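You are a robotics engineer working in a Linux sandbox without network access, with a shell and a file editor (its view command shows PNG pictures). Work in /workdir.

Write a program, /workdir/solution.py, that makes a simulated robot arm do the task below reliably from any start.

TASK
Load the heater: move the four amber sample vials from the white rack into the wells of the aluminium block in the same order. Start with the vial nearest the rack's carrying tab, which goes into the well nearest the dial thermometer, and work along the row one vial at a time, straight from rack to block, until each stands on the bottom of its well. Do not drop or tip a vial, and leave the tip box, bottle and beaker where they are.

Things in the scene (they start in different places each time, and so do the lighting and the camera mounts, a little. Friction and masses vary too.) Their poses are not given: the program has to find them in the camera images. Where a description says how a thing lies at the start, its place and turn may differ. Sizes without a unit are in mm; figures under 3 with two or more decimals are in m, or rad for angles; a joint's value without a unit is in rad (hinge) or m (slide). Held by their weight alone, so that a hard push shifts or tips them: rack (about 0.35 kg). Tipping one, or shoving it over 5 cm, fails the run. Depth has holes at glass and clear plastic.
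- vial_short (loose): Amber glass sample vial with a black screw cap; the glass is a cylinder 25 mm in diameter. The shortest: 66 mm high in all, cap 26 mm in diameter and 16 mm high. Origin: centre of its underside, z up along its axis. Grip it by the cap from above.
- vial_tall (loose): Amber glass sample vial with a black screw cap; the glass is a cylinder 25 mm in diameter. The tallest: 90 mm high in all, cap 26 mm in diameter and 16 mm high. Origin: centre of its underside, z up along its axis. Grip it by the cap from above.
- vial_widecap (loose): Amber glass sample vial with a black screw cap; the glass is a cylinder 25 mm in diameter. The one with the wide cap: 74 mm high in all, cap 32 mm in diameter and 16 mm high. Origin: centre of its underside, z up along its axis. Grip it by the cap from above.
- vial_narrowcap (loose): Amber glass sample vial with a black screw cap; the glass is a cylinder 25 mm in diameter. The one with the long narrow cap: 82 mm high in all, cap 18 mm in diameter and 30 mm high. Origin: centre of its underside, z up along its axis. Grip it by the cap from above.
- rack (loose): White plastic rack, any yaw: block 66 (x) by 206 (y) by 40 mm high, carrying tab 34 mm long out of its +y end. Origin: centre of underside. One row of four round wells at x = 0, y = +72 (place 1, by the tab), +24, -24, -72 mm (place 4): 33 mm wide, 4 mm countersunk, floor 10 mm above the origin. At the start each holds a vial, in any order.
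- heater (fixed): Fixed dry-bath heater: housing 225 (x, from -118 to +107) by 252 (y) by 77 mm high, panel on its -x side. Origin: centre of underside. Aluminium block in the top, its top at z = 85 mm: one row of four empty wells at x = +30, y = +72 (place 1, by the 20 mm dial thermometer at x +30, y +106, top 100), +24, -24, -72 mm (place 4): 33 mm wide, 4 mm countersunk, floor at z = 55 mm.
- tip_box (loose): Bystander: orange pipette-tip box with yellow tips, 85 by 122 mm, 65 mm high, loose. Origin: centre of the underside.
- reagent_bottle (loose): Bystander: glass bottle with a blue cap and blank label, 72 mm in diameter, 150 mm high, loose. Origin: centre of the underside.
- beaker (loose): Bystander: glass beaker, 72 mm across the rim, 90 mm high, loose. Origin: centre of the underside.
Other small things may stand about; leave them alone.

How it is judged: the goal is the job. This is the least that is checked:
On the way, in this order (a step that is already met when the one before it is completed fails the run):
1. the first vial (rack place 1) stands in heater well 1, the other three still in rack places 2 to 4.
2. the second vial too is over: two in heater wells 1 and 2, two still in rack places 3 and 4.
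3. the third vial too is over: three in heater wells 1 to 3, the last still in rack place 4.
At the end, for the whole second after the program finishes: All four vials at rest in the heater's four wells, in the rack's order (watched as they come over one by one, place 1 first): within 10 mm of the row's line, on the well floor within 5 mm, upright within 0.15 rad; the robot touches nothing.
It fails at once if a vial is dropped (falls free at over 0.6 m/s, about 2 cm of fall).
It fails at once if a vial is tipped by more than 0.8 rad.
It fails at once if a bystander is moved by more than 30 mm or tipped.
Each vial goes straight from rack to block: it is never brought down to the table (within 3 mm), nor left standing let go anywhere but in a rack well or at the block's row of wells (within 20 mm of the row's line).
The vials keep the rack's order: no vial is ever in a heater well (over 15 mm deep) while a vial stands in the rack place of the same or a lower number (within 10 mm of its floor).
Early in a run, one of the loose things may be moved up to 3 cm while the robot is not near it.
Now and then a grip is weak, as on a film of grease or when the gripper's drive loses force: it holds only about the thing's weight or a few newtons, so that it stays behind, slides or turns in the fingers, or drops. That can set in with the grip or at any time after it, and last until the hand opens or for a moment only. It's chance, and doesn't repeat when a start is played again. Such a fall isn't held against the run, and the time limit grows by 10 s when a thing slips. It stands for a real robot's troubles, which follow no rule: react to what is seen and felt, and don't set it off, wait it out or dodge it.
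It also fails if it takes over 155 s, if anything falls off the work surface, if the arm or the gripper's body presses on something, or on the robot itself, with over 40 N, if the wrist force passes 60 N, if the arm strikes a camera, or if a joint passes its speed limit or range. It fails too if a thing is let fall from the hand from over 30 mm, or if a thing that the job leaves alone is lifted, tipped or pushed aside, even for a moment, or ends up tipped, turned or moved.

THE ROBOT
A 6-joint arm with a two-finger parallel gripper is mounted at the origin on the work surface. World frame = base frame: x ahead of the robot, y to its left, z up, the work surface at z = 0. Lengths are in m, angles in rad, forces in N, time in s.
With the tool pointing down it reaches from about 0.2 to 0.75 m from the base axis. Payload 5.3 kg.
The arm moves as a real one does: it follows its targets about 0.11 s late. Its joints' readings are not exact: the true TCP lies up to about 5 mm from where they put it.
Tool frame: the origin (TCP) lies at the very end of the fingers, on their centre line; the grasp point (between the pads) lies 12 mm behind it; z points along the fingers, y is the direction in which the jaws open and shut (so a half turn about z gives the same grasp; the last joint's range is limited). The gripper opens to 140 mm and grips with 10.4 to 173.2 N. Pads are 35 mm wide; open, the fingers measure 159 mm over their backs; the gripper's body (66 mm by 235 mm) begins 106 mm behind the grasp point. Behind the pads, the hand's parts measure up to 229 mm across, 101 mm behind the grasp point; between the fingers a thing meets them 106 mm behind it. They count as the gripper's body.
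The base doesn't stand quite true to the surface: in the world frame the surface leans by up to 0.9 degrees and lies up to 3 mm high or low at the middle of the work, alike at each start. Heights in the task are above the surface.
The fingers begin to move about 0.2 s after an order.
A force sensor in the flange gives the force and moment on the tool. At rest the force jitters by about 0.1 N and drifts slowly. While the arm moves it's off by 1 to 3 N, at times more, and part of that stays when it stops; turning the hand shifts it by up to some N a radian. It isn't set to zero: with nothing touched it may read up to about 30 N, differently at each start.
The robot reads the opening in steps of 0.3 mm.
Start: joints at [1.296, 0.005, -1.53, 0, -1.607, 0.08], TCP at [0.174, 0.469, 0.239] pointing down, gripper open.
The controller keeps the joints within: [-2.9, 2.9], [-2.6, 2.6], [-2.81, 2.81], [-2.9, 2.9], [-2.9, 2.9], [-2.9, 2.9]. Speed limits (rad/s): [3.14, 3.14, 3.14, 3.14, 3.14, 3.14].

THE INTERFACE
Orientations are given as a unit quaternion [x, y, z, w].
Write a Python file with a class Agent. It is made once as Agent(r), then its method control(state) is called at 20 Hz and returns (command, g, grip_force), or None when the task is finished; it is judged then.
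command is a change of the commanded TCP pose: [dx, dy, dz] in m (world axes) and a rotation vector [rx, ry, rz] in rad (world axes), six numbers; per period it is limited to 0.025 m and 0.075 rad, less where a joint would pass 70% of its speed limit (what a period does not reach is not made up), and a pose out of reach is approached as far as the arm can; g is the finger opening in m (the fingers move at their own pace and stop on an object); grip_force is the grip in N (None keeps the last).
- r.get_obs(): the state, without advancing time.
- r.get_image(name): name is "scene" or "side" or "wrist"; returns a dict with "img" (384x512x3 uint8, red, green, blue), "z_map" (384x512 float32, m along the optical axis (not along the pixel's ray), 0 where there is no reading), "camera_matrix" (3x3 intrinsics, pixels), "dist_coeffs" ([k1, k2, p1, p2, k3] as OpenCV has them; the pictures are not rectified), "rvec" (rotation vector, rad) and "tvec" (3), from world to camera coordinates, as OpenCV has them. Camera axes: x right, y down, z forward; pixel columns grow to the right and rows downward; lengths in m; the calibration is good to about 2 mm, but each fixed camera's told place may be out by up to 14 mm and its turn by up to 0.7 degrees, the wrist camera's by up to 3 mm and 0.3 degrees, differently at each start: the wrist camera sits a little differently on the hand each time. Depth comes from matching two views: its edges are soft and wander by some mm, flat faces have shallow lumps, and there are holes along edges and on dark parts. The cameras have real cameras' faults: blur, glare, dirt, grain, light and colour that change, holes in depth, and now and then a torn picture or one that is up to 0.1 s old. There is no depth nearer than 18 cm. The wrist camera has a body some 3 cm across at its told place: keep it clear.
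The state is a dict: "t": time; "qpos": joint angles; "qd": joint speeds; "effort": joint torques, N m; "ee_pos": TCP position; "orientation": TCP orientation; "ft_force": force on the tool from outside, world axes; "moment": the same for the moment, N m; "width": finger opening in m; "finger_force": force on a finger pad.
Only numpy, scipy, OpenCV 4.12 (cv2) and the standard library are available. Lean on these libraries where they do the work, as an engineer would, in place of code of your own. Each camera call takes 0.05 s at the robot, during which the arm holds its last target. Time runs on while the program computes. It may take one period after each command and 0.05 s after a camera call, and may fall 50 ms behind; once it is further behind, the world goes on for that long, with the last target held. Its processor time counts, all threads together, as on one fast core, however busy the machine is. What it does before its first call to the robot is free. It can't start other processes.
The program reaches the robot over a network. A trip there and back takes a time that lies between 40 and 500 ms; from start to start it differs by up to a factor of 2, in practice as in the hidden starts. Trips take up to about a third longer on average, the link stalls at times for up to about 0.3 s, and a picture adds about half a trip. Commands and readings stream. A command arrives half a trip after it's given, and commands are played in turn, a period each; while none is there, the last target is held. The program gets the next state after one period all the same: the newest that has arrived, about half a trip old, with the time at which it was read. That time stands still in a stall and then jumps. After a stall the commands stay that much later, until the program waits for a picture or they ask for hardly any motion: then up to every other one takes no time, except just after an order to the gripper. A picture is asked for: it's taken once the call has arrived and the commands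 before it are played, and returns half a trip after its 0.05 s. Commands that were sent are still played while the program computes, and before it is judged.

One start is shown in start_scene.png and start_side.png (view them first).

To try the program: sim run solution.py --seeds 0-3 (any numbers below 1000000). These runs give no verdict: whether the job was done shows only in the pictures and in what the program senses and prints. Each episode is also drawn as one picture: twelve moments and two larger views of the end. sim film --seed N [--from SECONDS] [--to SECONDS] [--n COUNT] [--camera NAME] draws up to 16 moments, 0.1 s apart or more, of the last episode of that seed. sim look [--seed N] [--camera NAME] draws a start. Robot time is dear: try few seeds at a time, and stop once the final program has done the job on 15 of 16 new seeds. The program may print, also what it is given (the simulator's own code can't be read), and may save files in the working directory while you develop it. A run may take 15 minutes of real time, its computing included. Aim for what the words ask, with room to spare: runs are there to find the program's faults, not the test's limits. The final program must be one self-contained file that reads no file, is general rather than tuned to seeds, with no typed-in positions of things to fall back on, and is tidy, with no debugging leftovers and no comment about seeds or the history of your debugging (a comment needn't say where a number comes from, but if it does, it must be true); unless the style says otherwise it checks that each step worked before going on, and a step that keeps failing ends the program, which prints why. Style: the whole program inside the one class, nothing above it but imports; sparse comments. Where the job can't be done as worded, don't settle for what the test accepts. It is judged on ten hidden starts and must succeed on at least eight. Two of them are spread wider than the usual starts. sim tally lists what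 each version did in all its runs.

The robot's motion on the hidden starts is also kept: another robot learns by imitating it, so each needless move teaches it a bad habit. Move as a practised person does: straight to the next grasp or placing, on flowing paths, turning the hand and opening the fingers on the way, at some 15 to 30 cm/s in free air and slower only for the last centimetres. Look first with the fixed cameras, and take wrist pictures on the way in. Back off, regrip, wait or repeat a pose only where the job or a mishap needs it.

View /workdir/start_scene.png

View /workdir/start_side.png

```bash
cd /workdir; ls -la; sim --help; sim run --help; sim look --help; sim film --help; nproc; python3 -c "import sys; print(sys.version)"; python3 -m pip list 2>/dev/null
```

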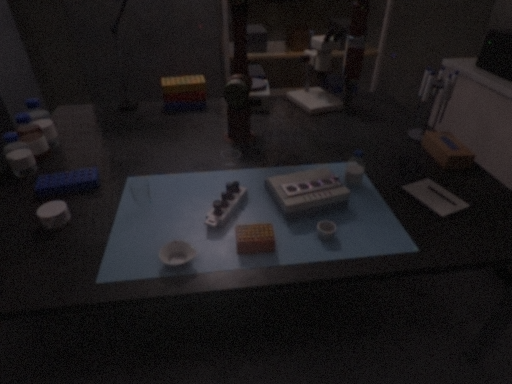

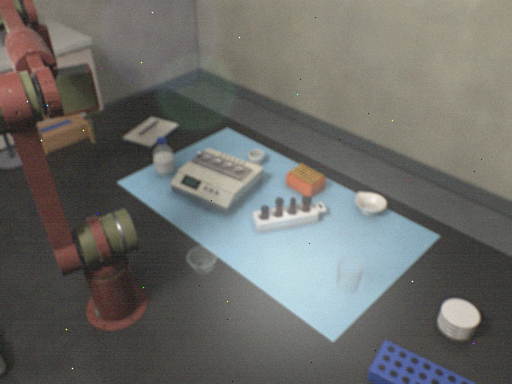

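```text
total 608
drwxr-xr-x  3 agent agent   4096 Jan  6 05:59 .
drwxr-xr-x 23 root  root    4096 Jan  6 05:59 ..
drwxr-xr-x  2 agent agent   4096 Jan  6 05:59 pics
-rw-r--r--  1 agent agent 288107 Jan  1  1970 start_scene.png
-rw-r--r--  1 agent agent 319179 Jan  1  1970 start_side.png
usage: sim [-h] {run,look,film,tally} ...

positional arguments:
  {run,look,film,tally}

options:
  -h, --help            show this help message and exit
usage: sim run [-h] [--seeds SEEDS] [--film] program

positional arguments:
  program

options:
  -h, --help     show this help message and exit
  --seeds SEEDS
  --film
usage: sim look [-h] [--seed SEED] [--camera CAMERA]

options:
  -h, --help       show this help message and exit
  --seed SEED
  --camera CAMERA
usage: sim film [-h] [--seed SEED] [--from START] [--to STOP] [--n N]
                [--camera CAMERA]

options:
  -h, --help       show this help message and exit
  --seed SEED
  --from START
  --to STOP
  --n N
  --camera CAMERA
4
3.13.15 (main, Aug  5 2026, 12:25:43) [GCC 15.3.0]
```

```bash
cd /workdir; mkdir -p data; python3 -c "import numpy, scipy, cv2; print(numpy.__version__, scipy.__version__, cv2.__version__)"; python3 -c "import matplotlib"; cat > grab.py <<'E'
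import numpy as np, pickle, time, os, glob
class Agent:
    def __init__(s,r):
        s.r=r
    def control(s,st):
        d={'st':st}
        print(st)
        for n in ['scene','side','wrist','scene','side']:
            t=s.r.get_obs()['t']
            im=s.r.get_image(n)
            d.setdefault(n,[]).append(im)
            print(n,s.r.get_obs()['t']-t, {k:v for k,v in im.items() if k not in('img','z_map')} if len(d[n])==1 else '')
        k=len(glob.glob('/workdir/data/g*.pkl'))
        pickle.dump(d,open('/workdir/data/g%02d.pkl'%k,'wb'))
        return None
E
sim run grab.py --seeds 0-1; ls data pics
```

```text
2.3.5 1.16.1 4.12.0
seed 0: ran (2.68 s)
  peaks (forces smoothed over 0.04 s; joint_speed as a share of its limit): {'wrist_N': 0.06, 'joint_speed': 0.0}
  printed:
    {'t': 0.0, 'qpos': array([ 1.29619702e+00,  5.60052672e-03, -1.53023896e+00,  1.70766426e-04,
           -1.60669353e+00,  8.01890040e-02]), 'qd': array([ 5.42735689e-04, -1.51216431e-04, -7.30821437e-04, -4.04417032e-04,
           -5.10629260e-04,  3.00132329e-05]), 'effort': array([-6.04094175e-02, -3.28704839e+01,  2.82968604e+01, -2.23655911e+00,
           -7.99416543e-02,  1.86327540e-03]), 'ee_pos': array([0.17354564, 0.46863906, 0.23803134]), 'orientation': array([ 8.20788003e-01,  5.71232725e-01, -4.17360667e-04,  2.32722727e-04]), 'ft_force': array([  3.47730366,   6.32881392, -10.57814507]), 'moment': array([ 0.15596245, -0.20058089, -0.06825263]), 'finger_force': 0.0, 'width': 0.14036500000000002}
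    scene 0.2 {'camera_matrix': array([[343.84,   0.  , 256.3 ],
           [  0.  , 343.68, 191.82],
           [  0.  ,   0.  ,   1.  ]]), 'dist_coeffs': array([-0.028 ,  0.0185,  0.    ,  0.    ,  0.    ]), 'rvec': array([ 1.77152449,  1.51156976, -0.7219102 ]), 'tvec': array([-0.12747283, -0.29691939,  1.73583515])}
    side 0.2833 {'camera_matrix': array([[489.38666667,   0.        , 252.86533333],
           [  0.        , 489.16266667, 194.62533333],
           [  0.        ,   0.        ,   1.        ]]), 'dist_coeffs': array([0., 0., 0., 0., 0.]), 'rvec': array([ 2.0849333 , -0.87213038,  0.41866201]), 'tvec': array([-0.38703208,  0.28159471,  1.340248  ])}
    wrist 0.2667 {'camera_matrix': array([[214.81066667,   0.        , 255.5       ],
           [  0.        , 214.81066667, 191.5       ],
           [  0.        ,   0.        ,   1.        ]]), 'dist_coeffs': array([0., 0., 0., 0., 0.]), 'rvec': array([-2.81188965,  0.50327484,  0.07356509]), 'tvec': array([-0.00201978,  0.44288281,  0.59593483])}
    scene 0.26669999999999994 
    side 0.2916000000000001 
seed 1: ran (2.65 s)
  peaks (forces smoothed over 0.04 s; joint_speed as a share of its limit): {'wrist_N': 0.06, 'joint_speed': 0.0}
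  printed:
    {'t': 0.0, 'qpos': array([ 1.29620218e+00,  5.60525622e-03, -1.53024615e+00,  1.65629551e-04,
           -1.60669207e+00,  8.02026543e-02]), 'qd': array([-7.86313379e-05,  2.86803987e-04, -5.98294562e-04, -6.78462196e-05,
            1.21844122e-03,  8.14035726e-04]), 'effort': array([-5.93534097e-02, -3.28768695e+01,  2.82992705e+01, -2.23583593e+00,
           -7.45604736e-02,  4.45020566e-03]), 'ee_pos': array([0.17354469, 0.46863703, 0.23802569]), 'orientation': array([ 8.20790478e-01,  5.71229164e-01, -4.19771115e-04,  2.38033813e-04]), 'ft_force': array([ 0.8445081 , -6.28624208, -2.73453853]), 'moment': array([-0.0639677 ,  0.02604066, -0.07229231]), 'finger_force': 0.0, 'width': 0.14036500000000002}
    scene 0.2 {'camera_matrix': array([[343.84,   0.  , 256.3 ],
           [  0.  , 343.68, 191.82],
           [  0.  ,   0.  ,   1.  ]]), 'dist_coeffs': array([-0.028 ,  0.0185,  0.    ,  0.    ,  0.    ]), 'rvec': array([ 1.7713599 ,  1.47936535, -0.71999981]), 'tvec': array([-0.14556676, -0.30817521,  1.71838312])}
    side 0.2583 {'camera_matrix': array([[489.38666667,   0.        , 252.86533333],
           [  0.        , 489.16266667, 194.62533333],
           [  0.        ,   0.        ,   1.        ]]), 'dist_coeffs': array([0., 0., 0., 0., 0.]), 'rvec': array([ 2.07529989, -0.91433618,  0.40412461]), 'tvec': array([-0.37603465,  0.29965331,  1.34268239])}
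    wrist 0.28340000000000004 {'camera_matrix': array([[214.81066667,   0.        , 255.5       ],
           [  0.        , 214.81066667, 191.5       ],
           [  0.        ,   0.        ,   1.        ]]), 'dist_coeffs': array([0., 0., 0., 0., 0.]), 'rvec': array([-2.81188957,  0.50327483,  0.07356507]), 'tvec': array([-0.00201775,  0.44288264,  0.5959361 ])}
    scene 0.2749999999999999 
    side 0.2583 
2 run
data:
g00.pkl
g01.pkl

pics:
Traceback (most recent call last):
  File "<string>", line 1, in <module>
    import matplotlib
ModuleNotFoundError: No module named 'matplotlib'
```

```bash
cd /workdir; cat > vis.py <<'E'
import numpy as np, cv2, pickle
def cloud(im):
    K=im['camera_matrix'];z=im['z_map']
    u,v=np.meshgrid(np.arange(512),np.arange(384))
    p=cv2.undistortPoints(np.stack([u,v],-1).reshape(-1,1,2).astype(np.float64),K,im['dist_coeffs']).reshape(384,512,2)
    pc=np.dstack([p*z[...,None],z])
    R=cv2.Rodrigues(im['rvec'])[0]
    return (pc-im['tvec'])@R, z>0
def hmap(im,lo=-.02,hi=.13):
    P,ok=cloud(im)
    c=cv2.applyColorMap(np.clip((P[...,2]-lo)/(hi-lo)*255,0,255).astype(np.uint8),cv2.COLORMAP_TURBO)
    c[~ok]=0
    return c
def bgr(im): return im['img'][...,::-1].copy()
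E
python3 -c "
from vis import *
for k in range(2):
  d=pickle.load(open('data/g%02d.pkl'%k,'rb'))
  for n in ['scene','side','wrist']:
    im=d[n][0];R=cv2.Rodrigues(im['rvec'])[0];print(n,-R.T@im['tvec'],R.round(3))
  cv2.imwrite('v%d.png'%k,np.vstack([np.hstack([bgr(d[n][0]) for n in ['scene','side','wrist']]),np.hstack([hmap(d[n][0]) for n in ['scene','side','wrist']])]))
"; for s in 2 3 4 5 6 7; do sim look --seed $s --camera side; done; ls pics
```

View /workdir/v0.png

View /workdir/v1.png

```text
scene [ 1.56094539 -0.17238964  0.77635913] [[ 0.19   0.982  0.024]
 [ 0.587 -0.094 -0.804]
 [-0.787  0.167 -0.594]]
side [-0.35274515 -0.89497861  1.05288857] [[ 0.686 -0.727 -0.031]
 [-0.466 -0.406 -0.786]
 [ 0.559  0.553 -0.618]]
wrist [0.20813841 0.55656614 0.44519824] [[ 0.938 -0.347 -0.   ]
 [-0.332 -0.899  0.285]
 [-0.099 -0.267 -0.959]]
scene [ 1.55471451 -0.15387837  0.82262893] [[ 0.168  0.986  0.022]
 [ 0.602 -0.085 -0.794]
 [-0.78   0.146 -0.608]]
side [-0.35254289 -0.90828639  1.03734443] [[ 0.705 -0.709 -0.008]
 [-0.437 -0.425 -0.792]
 [ 0.558  0.562 -0.61 ]]
wrist [0.20814024 0.55656521 0.44519702] [[ 0.938 -0.347 -0.   ]
 [-0.332 -0.899  0.285]
 [-0.099 -0.267 -0.959]]
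picture: /workdir/pics/look_1.png
picture: /workdir/pics/look_2.png
picture: /workdir/pics/look_3.png
picture: /workdir/pics/look_4.png
picture: /workdir/pics/look_5.png
picture: /workdir/pics/look_6.png
look_1.png
look_2.png
look_3.png
look_4.png
look_5.png
look_6.png
```

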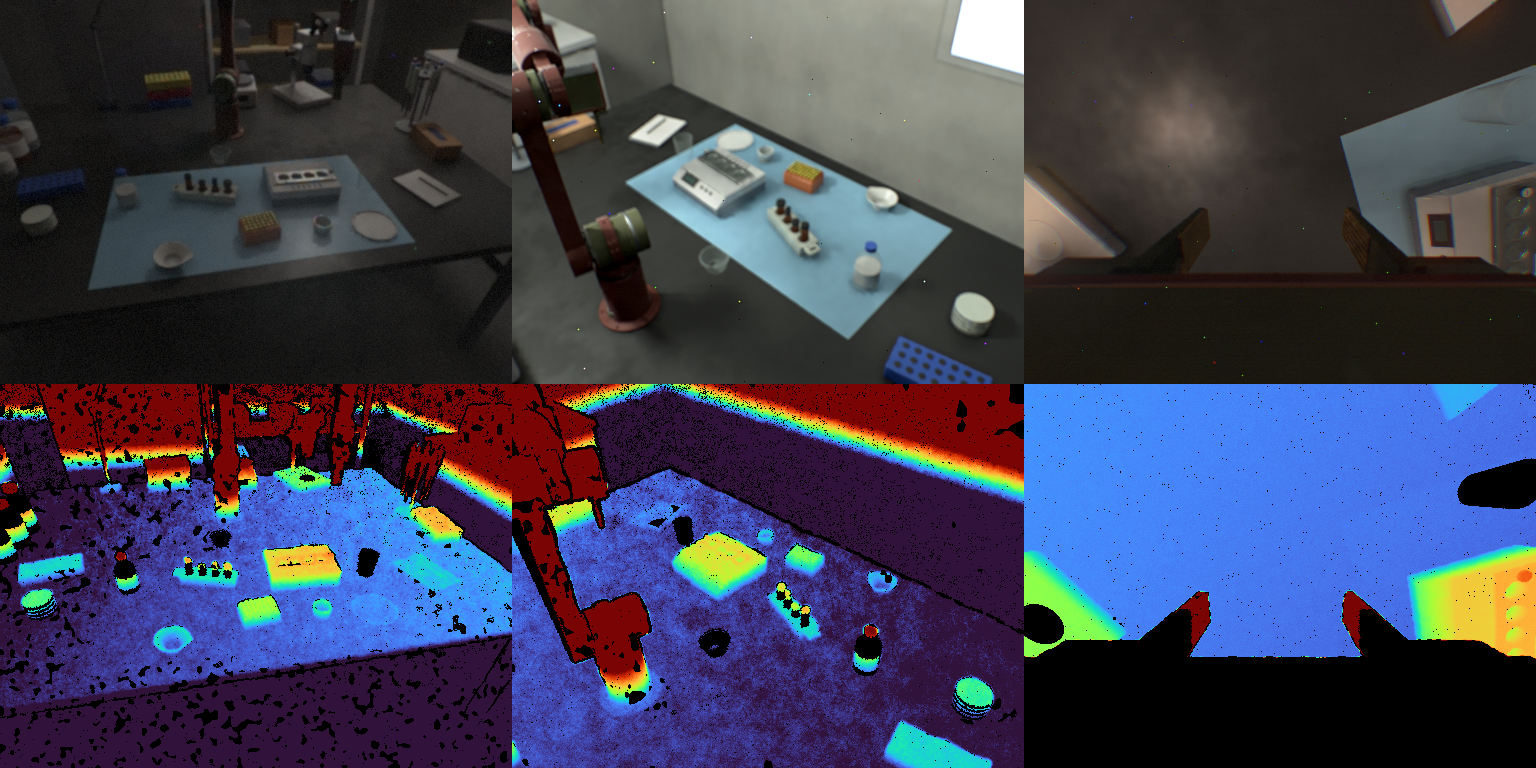

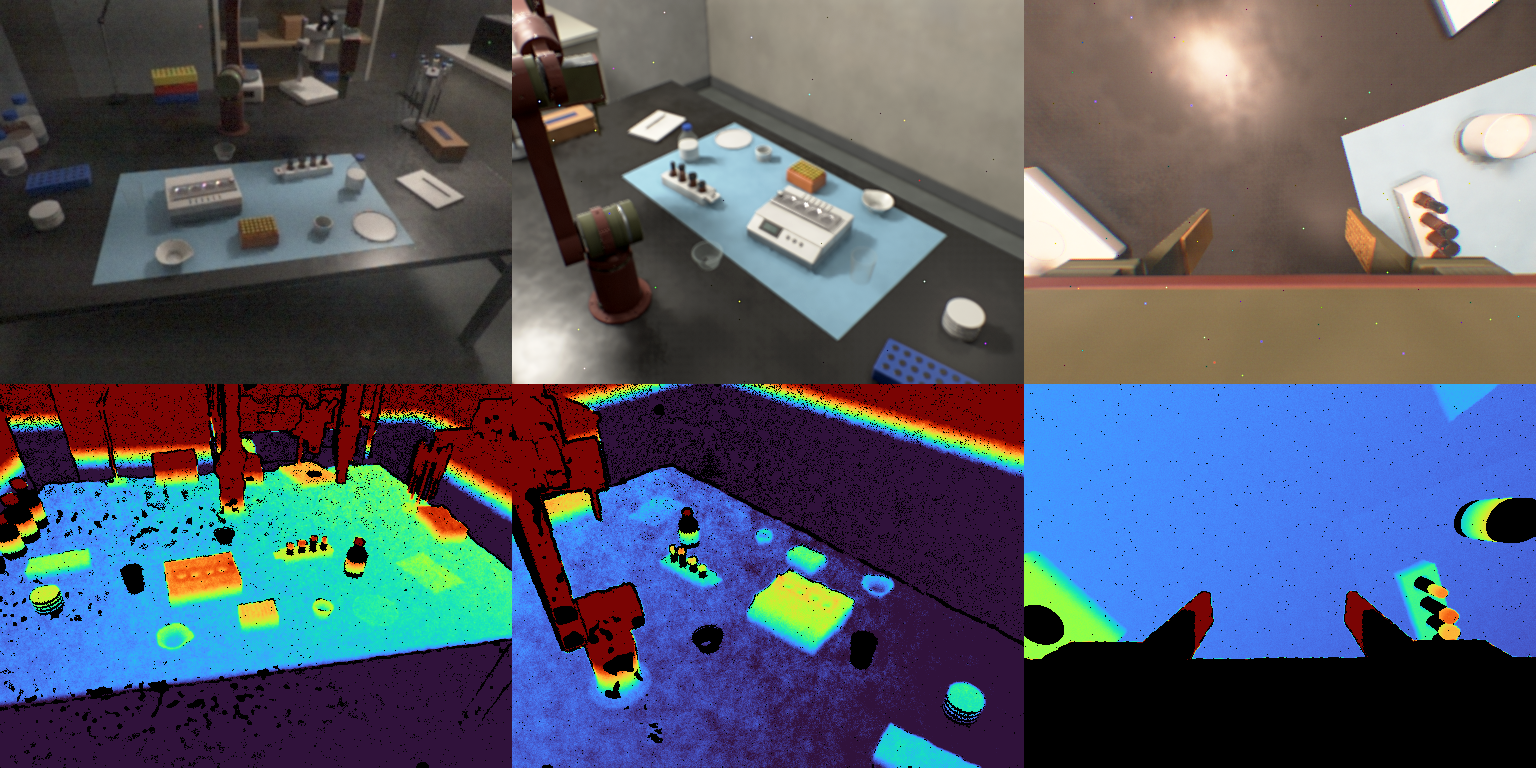

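```bash
cd /workdir; python3 -c "
import cv2,numpy as np
a=[cv2.imread('pics/look_%d.png'%i) for i in range(1,7)];print(a[0].shape)
a=[cv2.resize(x,(512,384)) for x in a]
cv2.imwrite('v.png',np.vstack([np.hstack(a[:3]),np.hstack(a[3:])]))
from vis import *
from scipy.spatial.transform import Rotation as Ro
d=pickle.load(open('data/g00.pkl','rb'));st=d['st'];im=d['wrist'][0]
R=cv2.Rodrigues(im['rvec'])[0];T=Ro.from_quat(st['orientation']).as_matrix()
print(T.round(3));print(T.T@(-R.T@im['tvec']-st['ee_pos']));print((T.T@R.T).round(3))
"
```

View /workdir/v.png

```text
(384, 512, 3)
[[ 0.347  0.938 -0.   ]
 [ 0.938 -0.347 -0.001]
 [-0.001 -0.    -1.   ]]
[ 0.09427132  0.00187472 -0.20726341]
[[ 0.001 -0.959 -0.284]
 [ 1.     0.001 -0.   ]
 [ 0.    -0.284  0.959]]
```

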